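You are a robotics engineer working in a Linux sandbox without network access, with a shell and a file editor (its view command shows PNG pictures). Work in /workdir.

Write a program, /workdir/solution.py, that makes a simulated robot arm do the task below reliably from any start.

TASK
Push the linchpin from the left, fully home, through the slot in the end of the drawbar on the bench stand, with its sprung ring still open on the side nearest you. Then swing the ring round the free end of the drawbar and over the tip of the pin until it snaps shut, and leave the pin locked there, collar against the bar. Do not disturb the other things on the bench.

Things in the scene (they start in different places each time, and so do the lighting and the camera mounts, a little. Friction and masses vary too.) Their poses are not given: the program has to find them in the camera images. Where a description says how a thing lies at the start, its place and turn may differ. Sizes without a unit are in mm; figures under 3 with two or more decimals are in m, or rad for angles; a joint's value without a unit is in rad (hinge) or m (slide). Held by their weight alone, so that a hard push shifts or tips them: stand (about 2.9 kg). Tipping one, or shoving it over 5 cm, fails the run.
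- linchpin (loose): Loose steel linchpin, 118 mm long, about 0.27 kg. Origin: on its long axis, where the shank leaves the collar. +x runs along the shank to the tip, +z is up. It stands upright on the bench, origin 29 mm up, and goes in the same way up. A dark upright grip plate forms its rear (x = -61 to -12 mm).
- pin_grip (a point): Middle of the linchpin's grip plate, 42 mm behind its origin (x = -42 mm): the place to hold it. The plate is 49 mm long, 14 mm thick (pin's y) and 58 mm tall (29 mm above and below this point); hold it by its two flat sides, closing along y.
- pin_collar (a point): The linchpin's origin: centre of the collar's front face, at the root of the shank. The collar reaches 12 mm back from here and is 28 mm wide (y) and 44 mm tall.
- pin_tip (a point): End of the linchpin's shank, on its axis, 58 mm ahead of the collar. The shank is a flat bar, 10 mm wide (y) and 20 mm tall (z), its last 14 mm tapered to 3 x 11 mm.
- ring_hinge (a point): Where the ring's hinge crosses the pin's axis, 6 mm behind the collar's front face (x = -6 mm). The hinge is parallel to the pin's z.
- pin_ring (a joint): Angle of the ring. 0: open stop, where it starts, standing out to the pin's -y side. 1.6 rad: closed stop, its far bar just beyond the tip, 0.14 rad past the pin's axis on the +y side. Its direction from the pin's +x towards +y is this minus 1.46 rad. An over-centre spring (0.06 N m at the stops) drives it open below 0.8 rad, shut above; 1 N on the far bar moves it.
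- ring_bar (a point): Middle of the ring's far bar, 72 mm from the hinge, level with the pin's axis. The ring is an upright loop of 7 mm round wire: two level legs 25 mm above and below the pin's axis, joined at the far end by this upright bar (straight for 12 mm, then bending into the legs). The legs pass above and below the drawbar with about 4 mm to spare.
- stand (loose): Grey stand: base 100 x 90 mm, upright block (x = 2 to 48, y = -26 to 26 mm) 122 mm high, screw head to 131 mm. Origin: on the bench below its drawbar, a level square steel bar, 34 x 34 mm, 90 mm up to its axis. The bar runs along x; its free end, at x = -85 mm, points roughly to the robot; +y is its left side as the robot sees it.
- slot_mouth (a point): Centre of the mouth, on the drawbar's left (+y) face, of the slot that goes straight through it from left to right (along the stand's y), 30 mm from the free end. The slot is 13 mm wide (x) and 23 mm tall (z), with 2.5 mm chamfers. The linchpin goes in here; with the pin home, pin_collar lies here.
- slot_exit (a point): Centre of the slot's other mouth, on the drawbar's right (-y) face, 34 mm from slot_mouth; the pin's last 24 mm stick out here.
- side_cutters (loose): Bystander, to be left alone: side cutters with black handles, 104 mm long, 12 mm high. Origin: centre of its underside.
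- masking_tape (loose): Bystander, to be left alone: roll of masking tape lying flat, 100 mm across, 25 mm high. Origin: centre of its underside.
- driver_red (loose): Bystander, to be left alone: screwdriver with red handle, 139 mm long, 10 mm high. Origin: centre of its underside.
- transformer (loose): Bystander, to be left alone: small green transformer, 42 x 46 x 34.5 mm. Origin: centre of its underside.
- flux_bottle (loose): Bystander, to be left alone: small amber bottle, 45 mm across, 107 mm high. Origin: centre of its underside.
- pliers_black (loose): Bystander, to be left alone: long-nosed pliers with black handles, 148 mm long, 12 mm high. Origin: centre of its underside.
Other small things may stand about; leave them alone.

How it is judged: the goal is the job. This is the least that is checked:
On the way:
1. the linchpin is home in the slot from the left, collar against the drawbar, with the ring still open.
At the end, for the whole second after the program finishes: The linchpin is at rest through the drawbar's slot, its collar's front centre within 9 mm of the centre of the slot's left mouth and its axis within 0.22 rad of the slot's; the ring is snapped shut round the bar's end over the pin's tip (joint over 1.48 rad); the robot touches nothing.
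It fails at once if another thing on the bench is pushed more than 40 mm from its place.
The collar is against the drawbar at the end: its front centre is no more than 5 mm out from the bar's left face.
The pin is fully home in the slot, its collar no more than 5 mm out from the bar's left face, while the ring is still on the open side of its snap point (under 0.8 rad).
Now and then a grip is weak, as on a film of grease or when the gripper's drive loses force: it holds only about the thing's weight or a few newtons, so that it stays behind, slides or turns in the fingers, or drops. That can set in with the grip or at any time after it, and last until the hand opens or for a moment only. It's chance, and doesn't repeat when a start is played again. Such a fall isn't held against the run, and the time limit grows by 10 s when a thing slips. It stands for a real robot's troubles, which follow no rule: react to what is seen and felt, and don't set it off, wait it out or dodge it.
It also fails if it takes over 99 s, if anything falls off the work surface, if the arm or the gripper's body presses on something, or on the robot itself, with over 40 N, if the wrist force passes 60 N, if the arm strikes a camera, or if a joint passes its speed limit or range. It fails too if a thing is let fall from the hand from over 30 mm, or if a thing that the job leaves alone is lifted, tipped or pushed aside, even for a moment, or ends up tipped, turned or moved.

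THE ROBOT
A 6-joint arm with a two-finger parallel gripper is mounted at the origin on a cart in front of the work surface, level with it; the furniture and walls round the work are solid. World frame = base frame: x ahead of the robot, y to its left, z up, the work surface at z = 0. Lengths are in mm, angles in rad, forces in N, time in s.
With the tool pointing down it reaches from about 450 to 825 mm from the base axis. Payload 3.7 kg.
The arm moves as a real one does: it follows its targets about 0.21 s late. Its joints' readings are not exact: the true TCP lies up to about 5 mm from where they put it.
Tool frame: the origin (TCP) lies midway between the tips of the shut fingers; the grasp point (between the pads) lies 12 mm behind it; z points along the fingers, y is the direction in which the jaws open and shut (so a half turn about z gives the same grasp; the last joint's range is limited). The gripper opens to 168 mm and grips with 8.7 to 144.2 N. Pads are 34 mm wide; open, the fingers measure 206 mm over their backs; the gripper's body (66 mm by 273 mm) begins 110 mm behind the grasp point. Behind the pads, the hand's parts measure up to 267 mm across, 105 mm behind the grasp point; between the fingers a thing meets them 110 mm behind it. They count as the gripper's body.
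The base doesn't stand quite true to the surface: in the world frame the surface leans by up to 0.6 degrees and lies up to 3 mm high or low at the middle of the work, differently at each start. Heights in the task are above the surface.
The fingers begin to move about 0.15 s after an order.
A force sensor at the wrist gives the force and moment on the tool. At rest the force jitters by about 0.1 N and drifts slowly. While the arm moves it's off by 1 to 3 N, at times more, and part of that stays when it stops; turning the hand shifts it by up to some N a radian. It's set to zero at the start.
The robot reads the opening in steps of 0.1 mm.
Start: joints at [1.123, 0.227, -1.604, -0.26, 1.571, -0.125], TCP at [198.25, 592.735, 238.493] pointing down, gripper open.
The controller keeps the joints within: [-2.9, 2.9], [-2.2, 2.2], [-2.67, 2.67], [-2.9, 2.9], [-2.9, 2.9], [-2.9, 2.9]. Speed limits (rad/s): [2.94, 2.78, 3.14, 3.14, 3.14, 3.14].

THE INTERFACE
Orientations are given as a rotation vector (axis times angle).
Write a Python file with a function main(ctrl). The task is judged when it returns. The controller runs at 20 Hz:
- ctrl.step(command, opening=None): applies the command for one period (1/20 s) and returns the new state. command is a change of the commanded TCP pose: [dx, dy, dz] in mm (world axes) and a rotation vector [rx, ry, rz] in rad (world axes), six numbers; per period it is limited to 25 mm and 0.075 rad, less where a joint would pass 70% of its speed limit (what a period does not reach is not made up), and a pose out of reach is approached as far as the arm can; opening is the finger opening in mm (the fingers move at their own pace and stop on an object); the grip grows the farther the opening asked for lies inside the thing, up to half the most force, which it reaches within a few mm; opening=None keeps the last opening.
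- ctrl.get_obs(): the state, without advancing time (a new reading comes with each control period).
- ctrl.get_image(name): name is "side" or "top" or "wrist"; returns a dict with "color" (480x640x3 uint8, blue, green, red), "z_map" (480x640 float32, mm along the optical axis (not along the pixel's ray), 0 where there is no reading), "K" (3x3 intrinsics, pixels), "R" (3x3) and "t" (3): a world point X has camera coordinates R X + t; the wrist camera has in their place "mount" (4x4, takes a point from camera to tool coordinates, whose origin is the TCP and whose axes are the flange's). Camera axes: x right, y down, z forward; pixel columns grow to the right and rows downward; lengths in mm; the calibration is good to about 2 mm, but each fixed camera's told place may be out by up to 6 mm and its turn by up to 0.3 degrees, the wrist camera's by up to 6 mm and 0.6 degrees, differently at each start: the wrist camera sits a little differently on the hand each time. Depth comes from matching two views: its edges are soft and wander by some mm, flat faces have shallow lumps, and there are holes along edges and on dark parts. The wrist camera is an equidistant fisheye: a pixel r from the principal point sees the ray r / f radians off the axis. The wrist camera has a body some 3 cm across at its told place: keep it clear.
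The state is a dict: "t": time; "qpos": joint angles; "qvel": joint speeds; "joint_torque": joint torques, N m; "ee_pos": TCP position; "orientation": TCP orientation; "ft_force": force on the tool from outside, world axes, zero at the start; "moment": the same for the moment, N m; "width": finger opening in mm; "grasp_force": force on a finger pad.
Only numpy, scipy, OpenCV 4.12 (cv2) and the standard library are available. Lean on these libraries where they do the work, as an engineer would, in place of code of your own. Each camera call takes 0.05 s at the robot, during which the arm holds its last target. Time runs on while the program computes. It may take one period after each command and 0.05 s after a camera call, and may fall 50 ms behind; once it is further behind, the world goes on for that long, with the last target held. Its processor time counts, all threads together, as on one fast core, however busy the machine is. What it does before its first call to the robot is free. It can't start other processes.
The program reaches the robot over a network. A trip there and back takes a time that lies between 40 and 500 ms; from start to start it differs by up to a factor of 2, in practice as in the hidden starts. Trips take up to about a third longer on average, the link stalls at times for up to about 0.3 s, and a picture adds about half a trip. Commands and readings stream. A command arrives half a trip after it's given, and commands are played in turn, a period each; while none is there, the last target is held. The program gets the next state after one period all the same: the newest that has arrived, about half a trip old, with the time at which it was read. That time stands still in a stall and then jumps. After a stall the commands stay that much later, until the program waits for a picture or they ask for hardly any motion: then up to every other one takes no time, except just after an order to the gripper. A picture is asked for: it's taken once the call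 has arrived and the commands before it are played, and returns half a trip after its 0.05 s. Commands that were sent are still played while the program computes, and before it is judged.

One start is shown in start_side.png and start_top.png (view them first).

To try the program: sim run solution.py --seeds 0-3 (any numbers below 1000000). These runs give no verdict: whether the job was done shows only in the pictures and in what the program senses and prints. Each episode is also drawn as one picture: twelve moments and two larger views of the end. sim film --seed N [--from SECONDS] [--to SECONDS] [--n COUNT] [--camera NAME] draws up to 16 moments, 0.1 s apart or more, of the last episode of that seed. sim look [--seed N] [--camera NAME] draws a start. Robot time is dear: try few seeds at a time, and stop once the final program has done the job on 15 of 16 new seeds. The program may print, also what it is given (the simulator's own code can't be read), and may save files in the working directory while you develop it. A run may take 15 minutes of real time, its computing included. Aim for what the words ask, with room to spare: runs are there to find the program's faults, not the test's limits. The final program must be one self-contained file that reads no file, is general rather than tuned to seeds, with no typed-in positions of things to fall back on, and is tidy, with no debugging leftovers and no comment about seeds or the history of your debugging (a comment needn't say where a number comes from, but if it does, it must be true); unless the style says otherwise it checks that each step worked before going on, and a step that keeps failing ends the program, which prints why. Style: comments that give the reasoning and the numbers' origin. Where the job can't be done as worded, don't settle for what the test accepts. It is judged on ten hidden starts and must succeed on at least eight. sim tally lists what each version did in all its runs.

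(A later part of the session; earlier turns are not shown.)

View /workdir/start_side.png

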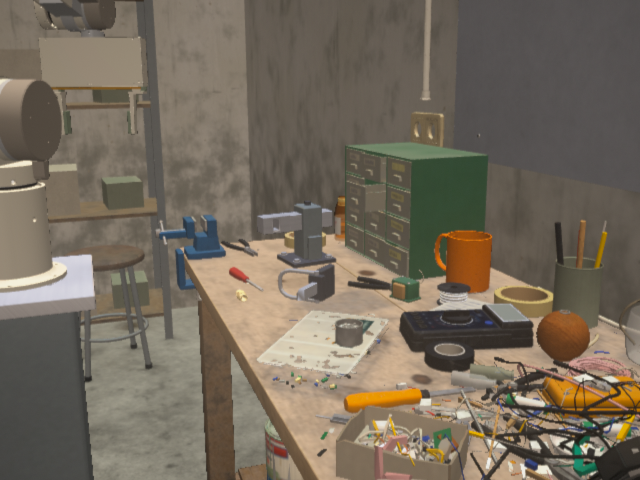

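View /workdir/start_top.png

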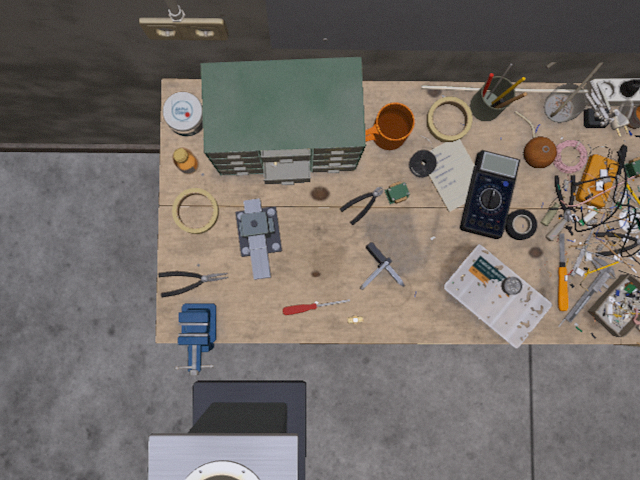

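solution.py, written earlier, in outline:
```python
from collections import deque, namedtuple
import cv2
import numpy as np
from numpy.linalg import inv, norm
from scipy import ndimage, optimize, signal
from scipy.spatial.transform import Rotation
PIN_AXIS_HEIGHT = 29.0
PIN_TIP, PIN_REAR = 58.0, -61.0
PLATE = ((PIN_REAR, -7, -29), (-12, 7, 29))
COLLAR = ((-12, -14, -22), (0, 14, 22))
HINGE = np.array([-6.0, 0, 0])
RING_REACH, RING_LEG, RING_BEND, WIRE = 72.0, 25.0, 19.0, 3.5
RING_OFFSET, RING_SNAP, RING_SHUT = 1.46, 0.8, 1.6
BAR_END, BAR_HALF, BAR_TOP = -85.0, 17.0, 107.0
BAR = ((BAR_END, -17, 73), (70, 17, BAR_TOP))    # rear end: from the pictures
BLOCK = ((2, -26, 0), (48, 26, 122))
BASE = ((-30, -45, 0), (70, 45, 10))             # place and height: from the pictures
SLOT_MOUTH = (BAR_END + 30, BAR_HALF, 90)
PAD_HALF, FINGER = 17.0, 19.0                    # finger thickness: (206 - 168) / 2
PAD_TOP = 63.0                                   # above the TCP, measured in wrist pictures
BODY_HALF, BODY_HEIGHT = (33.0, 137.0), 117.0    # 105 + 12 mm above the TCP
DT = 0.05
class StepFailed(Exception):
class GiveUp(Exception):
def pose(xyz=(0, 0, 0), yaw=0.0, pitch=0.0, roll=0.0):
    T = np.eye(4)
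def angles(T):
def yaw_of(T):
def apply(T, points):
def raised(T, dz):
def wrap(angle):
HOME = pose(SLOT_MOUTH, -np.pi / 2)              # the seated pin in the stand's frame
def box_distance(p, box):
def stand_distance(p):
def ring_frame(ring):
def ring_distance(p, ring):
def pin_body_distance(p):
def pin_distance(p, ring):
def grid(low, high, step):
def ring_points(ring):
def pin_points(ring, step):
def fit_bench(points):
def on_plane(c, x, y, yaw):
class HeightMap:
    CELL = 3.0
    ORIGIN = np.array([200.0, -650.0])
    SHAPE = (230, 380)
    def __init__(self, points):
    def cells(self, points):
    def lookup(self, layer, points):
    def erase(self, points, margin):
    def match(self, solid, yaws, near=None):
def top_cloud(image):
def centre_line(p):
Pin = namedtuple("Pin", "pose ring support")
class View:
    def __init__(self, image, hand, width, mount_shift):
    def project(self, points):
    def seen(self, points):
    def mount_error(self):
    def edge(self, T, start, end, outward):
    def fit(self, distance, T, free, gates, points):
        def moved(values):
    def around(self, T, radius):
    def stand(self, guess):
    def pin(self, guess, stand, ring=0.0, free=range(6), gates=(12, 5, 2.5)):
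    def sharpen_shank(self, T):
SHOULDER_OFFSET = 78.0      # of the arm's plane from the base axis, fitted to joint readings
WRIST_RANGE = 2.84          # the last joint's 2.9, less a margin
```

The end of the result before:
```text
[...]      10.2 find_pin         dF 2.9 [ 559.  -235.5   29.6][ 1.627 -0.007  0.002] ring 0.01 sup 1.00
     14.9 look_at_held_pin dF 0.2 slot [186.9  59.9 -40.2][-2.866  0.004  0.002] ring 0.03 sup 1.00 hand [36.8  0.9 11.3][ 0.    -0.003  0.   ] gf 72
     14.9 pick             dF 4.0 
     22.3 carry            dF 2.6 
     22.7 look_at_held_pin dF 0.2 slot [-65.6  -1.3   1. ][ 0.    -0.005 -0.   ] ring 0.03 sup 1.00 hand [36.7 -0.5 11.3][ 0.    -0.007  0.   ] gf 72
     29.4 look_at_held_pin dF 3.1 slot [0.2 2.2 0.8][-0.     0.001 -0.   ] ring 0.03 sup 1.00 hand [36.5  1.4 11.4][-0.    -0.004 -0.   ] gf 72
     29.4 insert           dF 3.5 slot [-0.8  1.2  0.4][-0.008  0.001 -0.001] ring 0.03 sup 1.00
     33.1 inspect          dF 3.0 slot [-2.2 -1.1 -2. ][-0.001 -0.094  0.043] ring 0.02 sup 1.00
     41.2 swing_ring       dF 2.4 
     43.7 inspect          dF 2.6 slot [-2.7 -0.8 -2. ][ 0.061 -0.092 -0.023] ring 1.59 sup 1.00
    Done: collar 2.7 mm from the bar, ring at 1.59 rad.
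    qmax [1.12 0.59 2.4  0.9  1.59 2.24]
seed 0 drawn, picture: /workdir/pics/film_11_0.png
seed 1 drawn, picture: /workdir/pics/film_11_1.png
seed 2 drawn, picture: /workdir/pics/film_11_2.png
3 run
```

```bash
cd /workdir; cat > lg.py <<'E'
from solution import *
import pickle,sys
np.set_printoptions(precision=2,suppress=True,linewidth=200,threshold=100000)
L,P=pickle.load(open('data/run_%s.pkl'%sys.argv[1],'rb')); a,b,k=map(float,sys.argv[2:5])
print(np.array([(o['t'],*T[:3,3],angles(T)[0],*o['ee_pos'],*o['ft_force'],*o['moment'],o['width'],o['grasp_force']) for T,o in L if a<o['t']<b])[::int(k)])
E
python3 lg.py 165802 15 23 3; python3 lg.py 159567 23 31 3; sim film --seed 0 --from 16 --to 22.5 --n 12 --camera side
```

View /workdir/pics/film_11_0.png

```text
[[  15.25  469.87 -290.83   41.09    1.81  469.96 -290.59   41.18   -0.72   -0.     -3.14   -0.09    0.      0.     13.72   71.94]
 [  15.41  469.87 -290.83   43.59    1.81  469.97 -290.6    41.2    -0.69   -0.14   -3.15   -0.08    0.01    0.     13.72   71.94]
 [  15.58  469.87 -290.83   59.35    1.81  469.98 -290.61   41.22   -0.72   -0.08   -3.26   -0.07    0.01    0.01   13.72   71.94]
 [  15.74  469.87 -290.83   90.58    1.81  469.78 -290.5    41.41   -0.31   -0.07   -3.47   -0.09   -0.      0.01   13.72   71.94]
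 [  15.89  469.87 -290.83  118.79    1.81  469.   -289.85   45.83   -0.39    0.09   -5.39   -0.08    0.01    0.     13.72   71.94]
 [  16.05  469.87 -290.83  130.24    1.81  469.67 -290.41   63.79   -0.23   -0.95   -3.89   -0.12   -0.04    0.01   13.72   71.94]
 [  16.18  469.87 -290.83  131.42    1.81  469.8  -290.51   84.59   -1.1     0.02   -3.92   -0.07    0.03    0.01   13.72   71.94]
 [  16.34  469.61 -290.4   131.42    1.79  471.46 -291.9   115.79    0.05   -0.76   -1.21   -0.08   -0.01    0.     13.72   71.94]
 [  16.46  467.96 -287.74  131.42    1.71  471.6  -292.01  127.91   -0.95   -0.43   -0.77   -0.08    0.01    0.01   13.72   71.94]
 [  16.64  464.64 -282.36  131.42    1.54  469.9  -290.6   130.12   -0.77    0.22   -3.24   -0.07    0.02    0.     13.72   71.94]
 [  16.77  460.73 -276.04  131.42    1.35  469.32 -290.11  130.02   -1.07    0.06   -3.77   -0.07    0.03    0.02   13.72   71.94]
 [  16.94  456.82 -269.71  131.42    1.16  467.77 -288.11  131.08   -0.25   -0.89   -3.45   -0.12   -0.01    0.01   13.72   71.93]
 [  17.08  452.9  -263.37  131.42    0.96  464.68 -283.35  130.87   -0.12   -0.81   -2.1    -0.1     0.      0.01   13.72   71.93]
 [  17.23  448.99 -257.04  131.42    0.77  461.1  -277.44  131.09    0.31   -0.49   -3.34   -0.08   -0.      0.01   13.72   71.93]
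 [  17.37  445.07 -250.7   131.42    0.57  457.71 -271.9   131.18    0.07   -0.14   -3.71   -0.08    0.      0.01   13.72   71.93]
 [  17.53  441.15 -244.36  131.42    0.38  453.39 -264.88  131.21    0.72    0.8    -4.85   -0.07    0.01    0.     13.72   71.93]
 [  17.68  437.24 -238.03  131.42    0.18  449.7  -258.9   131.22   -0.42    0.95   -3.31   -0.05    0.01    0.01   13.72   71.93]
 [  17.84  433.32 -231.69  131.42   -0.01  445.37 -251.84  131.24    1.12   -0.04   -2.93   -0.06    0.02   -0.     13.72   71.93]
 [  17.98  429.41 -225.36  131.42   -0.21  441.69 -245.86  131.26   -0.59    0.51   -3.15   -0.05    0.03   -0.01   13.72   71.93]
 [  18.12  425.49 -219.02  131.42   -0.4   438.3  -240.29  131.32    0.61   -0.95   -3.56   -0.05   -0.01    0.01   13.72   71.93]
 [  18.26  421.57 -212.69  131.42   -0.6   434.9  -234.81  131.22    0.72   -1.26   -3.54   -0.05    0.01   -0.01   13.72   71.93]
 [  18.38  417.66 -206.35  131.42   -0.79  431.93 -229.93  131.27    1.71   -0.61   -2.01   -0.04    0.01   -0.     13.72   71.93]
 [  18.58  413.74 -200.01  131.42   -0.99  426.79 -221.29  131.54    0.39   -0.85   -2.84   -0.05   -0.     -0.03   13.72   71.93]
 [  18.74  409.83 -193.68  131.42   -1.18  423.07 -214.99  131.79    0.92   -2.01   -2.     -0.04   -0.     -0.02   13.72   71.93]
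 [  18.9   405.91 -187.34  131.42   -1.38  419.1  -208.58  131.68    1.04   -1.58   -3.24   -0.04   -0.     -0.01   13.72   71.93]
 [  19.03  402.09 -180.78  131.42   -1.57  415.66 -203.03  131.71    0.11   -1.95   -3.     -0.04   -0.02   -0.     13.72   71.93]
 [  19.19  400.49 -169.18  131.42   -1.73  411.58 -196.35  131.76   -0.47   -1.99   -2.57   -0.03   -0.01   -0.01   13.72   71.93]
 [  19.34  404.64 -144.51  131.42   -1.81  407.67 -190.01  131.78    0.1    -2.86   -4.72   -0.04   -0.01   -0.02   13.72   71.93]
 [  19.49  413.17 -109.89  131.42   -1.82  403.89 -183.39  131.8     0.18   -2.99   -3.37   -0.1    -0.     -0.03   13.72   71.93]
 [  19.65  422.45  -73.56  131.42   -1.82  401.74 -172.4   131.86   -0.8    -2.97   -3.06   -0.21    0.06   -0.04   13.72   71.93]
 [  19.75  431.73  -37.22  131.42   -1.82  403.05 -159.82  131.97   -1.88   -4.33   -2.89   -0.24    0.08   -0.03   13.72   71.93]
 [  19.92  441.02   -0.89  131.42   -1.82  410.3  -127.89  132.25   -0.96   -3.9    -2.89   -0.14    0.     -0.02   13.72   71.94]
 [  20.07  451.16   34.19  131.42   -1.82  419.4   -90.89  132.14    0.31   -2.44   -3.85   -0.05   -0.05   -0.01   13.72   71.94]
 [  20.22  467.74   58.33  131.42   -1.82  427.23  -56.5   131.58   -1.56   -2.74   -2.85   -0.05   -0.02   -0.02   13.72   71.94]
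 [  20.38  486.76   65.31  131.42   -1.82  437.1   -18.33  131.66    0.35   -2.45   -3.13   -0.04   -0.02   -0.02   13.72   71.94]
 [  20.52  495.36   64.97  131.42   -1.82  446.99   17.03  131.79   -1.56   -2.73   -3.06    0.06    0.03   -0.02   13.72   71.94]
 [  20.67  496.01   64.89  131.28   -1.82  459.87   44.41  132.14   -0.67   -0.72   -3.85    0.21    0.05   -0.02   13.72   71.94]
 [  20.85  496.01   64.89  125.68   -1.82  480.01   61.52  131.05    0.54   -1.48   -2.51    0.14   -0.15   -0.02   13.72   71.94]
 [  20.99  496.01   64.89  106.91   -1.82  490.15   63.88  130.19    0.36   -2.58   -3.38   -0.01   -0.17   -0.01   13.72   71.94]
 [  21.12  496.01   64.89   88.58   -1.82  494.1    63.98  131.08    0.2    -2.2    -3.1    -0.04   -0.07   -0.02   13.72   71.94]
 [  21.26  496.01   64.89   83.42   -1.82  497.09   64.29  130.68    0.36   -2.47   -1.17   -0.04   -0.05   -0.02   13.72   71.94]
 [  21.43  496.25   64.68   83.32   -1.82  497.84   64.65  115.57   -0.56   -2.02   -2.24   -0.01   -0.02   -0.03   13.72   71.94]
 [  21.58  499.36   62.06   83.55   -1.82  496.3    64.7    96.2    -0.86   -1.77   -4.44   -0.04   -0.1    -0.     13.72   71.94]
 [  21.71  507.67   55.05   84.15   -1.82  498.46   64.64   89.26   15.74   -1.95    0.65    0.     -4.19    0.31   13.72   72.  ]
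 [  21.89  517.47   46.78   84.85   -1.82  499.29   64.51   86.35    9.72   -1.44    1.53    0.13   -2.47    0.14   13.72   71.97]
 [  22.02  522.88   42.21   85.24   -1.82  500.2    62.74   84.58   -1.47   -1.87   -3.41   -0.01    0.11   -0.02   13.72   71.94]
 [  22.15  523.96   41.3    85.32   -1.82  505.42   57.19   84.05   -0.78   -1.92   -3.8    -0.      0.03   -0.02   13.72   71.94]
 [  22.15  523.98   41.29   85.32   -1.82  505.42   57.19   84.05   -0.78   -1.92   -3.8    -0.      0.03   -0.02   13.72   71.94]
 [  22.49  523.98   41.29   85.32   -1.82  521.49   42.94   84.77   -0.37   -2.78   -3.25   -0.12   -0.05   -0.01   13.72   71.94]
 [  22.65  523.98   41.29   85.32   -1.82  523.3    42.09   85.46   -0.61   -2.42   -3.03   -0.06    0.02   -0.03   13.72   71.94]
 [  22.79  523.98   41.29   85.32   -1.82  523.92   41.82   85.7    -0.29   -2.32   -3.29   -0.06    0.01   -0.02   13.72   71.94]]
[[ 23.02 561.66  56.    80.61  -1.78 561.9   58.93  82.37  -0.49   0.19  -2.62  -0.    -0.04  -0.01  13.72  72.04]
 [ 23.18 561.57  55.5   80.57  -1.78 561.92  58.84  82.34  -0.54   0.35  -2.67   0.01  -0.03  -0.    13.72  72.04]
 [ 23.32 561.03  52.98  80.54  -1.78 562.39  57.69  82.38  -0.41   0.31  -2.47  -0.01  -0.06   0.    13.72  72.04]
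 [ 23.48 560.39  50.04  80.51  -1.78 562.18  56.35  81.85  -0.6    0.2   -2.59  -0.03  -0.03   0.    13.72  72.04]
 [ 23.63 559.76  47.11  80.47  -1.78 561.54  55.18  81.15  -0.52   0.36  -2.43  -0.    -0.04  -0.01  13.72  72.04]
 [ 23.74 559.12  44.18  80.44  -1.78 560.95  53.59  80.7   -0.38   0.37  -2.66  -0.03  -0.02  -0.    13.72  72.04]
 [ 23.92 558.49  41.25  80.4   -1.78 560.57  50.66  81.16  -0.74  -0.05  -2.41  -0.02  -0.04  -0.01  13.72  72.04]
 [ 24.07 557.85  38.32  80.37  -1.78 560.01  47.68  81.36  -0.4    0.02  -2.74  -0.03  -0.03  -0.    13.72  72.04]
 [ 24.23 557.22  35.38  80.33  -1.78 559.33  44.6   81.33  -0.38   0.13  -2.31  -0.03  -0.02  -0.    13.72  72.04]
 [ 24.38 556.58  32.45  80.3   -1.78 558.7   41.69  81.3   -0.73   0.15  -2.57  -0.03  -0.02  -0.    13.72  72.04]
 [ 24.52 555.95  29.52  80.26  -1.78 558.15  39.09  81.28  -0.61   0.05  -2.56  -0.02  -0.04  -0.01  13.72  72.04]
 [ 24.68 555.31  26.59  80.23  -1.78 557.47  36.    81.25  -0.48  -0.15  -2.79  -0.04  -0.03   0.01  13.72  72.04]
 [ 24.82 554.68  23.66  80.19  -1.78 556.88  33.23  81.22  -0.74   0.53  -2.81  -0.03  -0.02   0.    13.72  72.04]
 [ 24.96 554.04  20.73  80.16  -1.78 556.28  30.46  81.18  -0.36   0.61  -2.86  -0.01  -0.03  -0.    13.72  72.04]
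 [ 25.06 553.41  17.79  80.12  -1.78 555.85  28.5   81.16  -0.79   0.29  -2.83  -0.02  -0.03  -0.    13.72  72.04]
 [ 25.27 552.77  14.86  80.08  -1.78 554.94  24.27  81.11  -0.51   0.05  -2.93  -0.02  -0.03  -0.01  13.72  72.04]
 [ 25.41 552.14  11.93  80.05  -1.78 554.47  22.    81.1   -0.72   0.36  -2.73  -0.05  -0.03  -0.    13.72  72.04]
 [ 25.57 551.5    9.    80.01  -1.78 553.87  19.47  81.03  -0.63   0.11  -2.43  -0.01  -0.03  -0.    13.72  72.04]
 [ 25.73 550.87   6.07  79.98  -1.78 553.26  16.6   81.    -0.75   0.15  -2.38  -0.02  -0.03  -0.    13.72  72.04]
 [ 25.87 550.23   3.13  79.94  -1.78 552.68  13.81  80.99  -0.3    0.26  -2.84  -0.04  -0.02   0.01  13.72  72.04]
 [ 26.02 549.6    0.2   79.91  -1.78 552.01  10.72  80.95  -0.61   0.28  -2.48  -0.02  -0.03  -0.    13.72  72.04]
 [ 26.18 548.98  -2.65  79.87  -1.78 551.34   7.64  80.91  -0.76   0.02  -2.84  -0.02  -0.03   0.    13.72  72.04]
 [ 26.32 548.75  -3.71  79.86  -1.78 550.74   4.88  80.87  -0.95   0.32  -2.59  -0.02  -0.04  -0.    13.72  72.04]
 [ 26.37 548.75  -3.71  79.86  -1.78 550.56   4.06  80.86  -0.59   0.26  -3.1   -0.03  -0.03  -0.    13.72  72.04]
 [ 26.62 548.75  -3.71  79.86  -1.78 549.49  -0.91  80.81  -0.47   0.02  -2.5   -0.04  -0.03  -0.01  13.72  72.04]
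 [ 26.75 548.75  -3.71  79.86  -1.78 549.16  -2.54  80.81  -0.58  -0.3   -2.53  -0.05  -0.03   0.    13.72  72.04]
 [ 26.92 548.75  -3.71  79.86  -1.78 549.02  -3.05  80.78  -0.72   0.04  -2.57  -0.04  -0.03   0.01  13.72  72.04]
 [ 27.02 548.72  -3.84  79.86  -1.78 548.99  -3.07  80.75  -0.65   0.05  -2.62  -0.02  -0.03   0.    13.72  72.04]
 [ 27.23 548.65  -4.2   79.85  -1.78 548.98  -3.15  80.76  -0.66   0.02  -2.54  -0.02  -0.03   0.01  13.72  72.04]
 [ 27.38 548.57  -4.56  79.85  -1.78 548.97  -3.23  80.77  -0.75   0.1   -2.64  -0.03  -0.03  -0.02  13.72  72.04]
 [ 27.53 548.49  -4.93  79.85  -1.78 548.91  -3.47  80.76  -0.72  -0.04  -2.64  -0.03  -0.03   0.    13.72  72.04]
 [ 27.67 548.41  -5.29  79.84  -1.78 548.85  -3.79  80.77  -0.57   0.08  -2.5   -0.03  -0.03   0.01  13.72  72.04]
 [ 27.81 548.33  -5.66  79.84  -1.78 548.78  -4.14  80.76  -0.55  -0.1   -2.58  -0.02  -0.03  -0.    13.72  72.04]
 [ 27.97 548.25  -6.03  79.83  -1.78 548.7   -4.5   80.76  -0.49   0.28  -2.47  -0.02  -0.04   0.    13.72  72.04]
 [ 28.08 548.17  -6.39  79.83  -1.78 548.64  -4.78  80.75  -0.56   0.27  -2.54  -0.01  -0.04  -0.01  13.72  72.04]
 [ 28.26 548.12  -6.63  79.83  -1.78 548.63  -4.8   80.78   0.36   2.83  -2.67   0.62  -0.23  -0.03  13.72  72.04]
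 [ 28.36 548.12  -6.64  79.83  -1.78 548.56  -5.02  80.77  -0.34   2.83  -2.13   0.62  -0.07  -0.04  13.72  72.04]
 [ 28.53 548.23  -6.21  80.13  -1.78 548.43  -5.47  80.73  -0.26   3.36  -2.22   0.75  -0.06   0.01  13.72  72.04]
 [ 28.71 548.46  -5.35  80.74  -1.78 548.37  -5.75  80.72  -0.26   3.25  -2.38   0.79  -0.04   0.01  13.72  72.04]
 [ 28.85 548.46  -5.35  80.74  -1.78 548.35  -5.86  80.7   -0.38   3.49  -2.47   0.8   -0.02   0.01  13.72  72.04]
 [ 29.4  548.46  -5.35  80.74  -1.78 548.48  -5.62  81.55  -0.56   0.22  -2.61  -0.02  -0.04   0.    13.72  72.04]
 [ 29.6  548.46  -5.35  80.74  -1.78 548.58  -5.29  81.62  -0.68   0.05  -2.57  -0.02  -0.03   0.    13.72  72.04]
 [ 29.75 548.46  -5.35  80.74  -1.78 548.63  -5.09  81.64  -0.65   0.16  -2.66  -0.03  -0.04  -0.    13.72  72.04]
 [ 29.9  548.46  -5.35  80.74  -1.78 548.79  -5.04  81.79  -0.82   0.     0.06  -0.07  -0.01   0.    18.98   0.  ]
 [ 30.03 548.46  -5.35  80.74  -1.78 548.92  -5.03  81.92  -0.72   0.05   0.02  -0.06  -0.01  -0.    32.56   0.  ]
 [ 30.19 548.46  -5.35  80.74  -1.78 548.93  -4.98  81.92  -0.78   0.05   0.    -0.05  -0.02  -0.    34.02   0.  ]
 [ 30.32 548.46  -5.35  81.13  -1.78 548.94  -4.97  81.93  -0.51   0.05   0.07  -0.06  -0.01  -0.    34.02   0.  ]
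 [ 30.48 548.46  -5.35  86.01  -1.78 548.94  -4.96  81.93  -0.71   0.04   0.1   -0.07   0.01   0.01  34.02   0.  ]
 [ 30.62 548.46  -5.35  99.13  -1.78 548.94  -4.96  81.93  -0.66   0.14  -0.03  -0.06  -0.01   0.    34.02   0.  ]
 [ 30.63 548.46  -5.35 116.4   -1.78 548.94  -4.96  81.93  -0.85   0.11  -0.01  -0.07  -0.01   0.01  34.02   0.  ]
 [ 30.93 548.46  -5.35 129.8   -1.78 548.73  -4.92  87.39  -0.8   -0.26   0.47  -0.07  -0.01   0.    34.02   0.  ]]
picture: /workdir/pics/part_0_0.png
```

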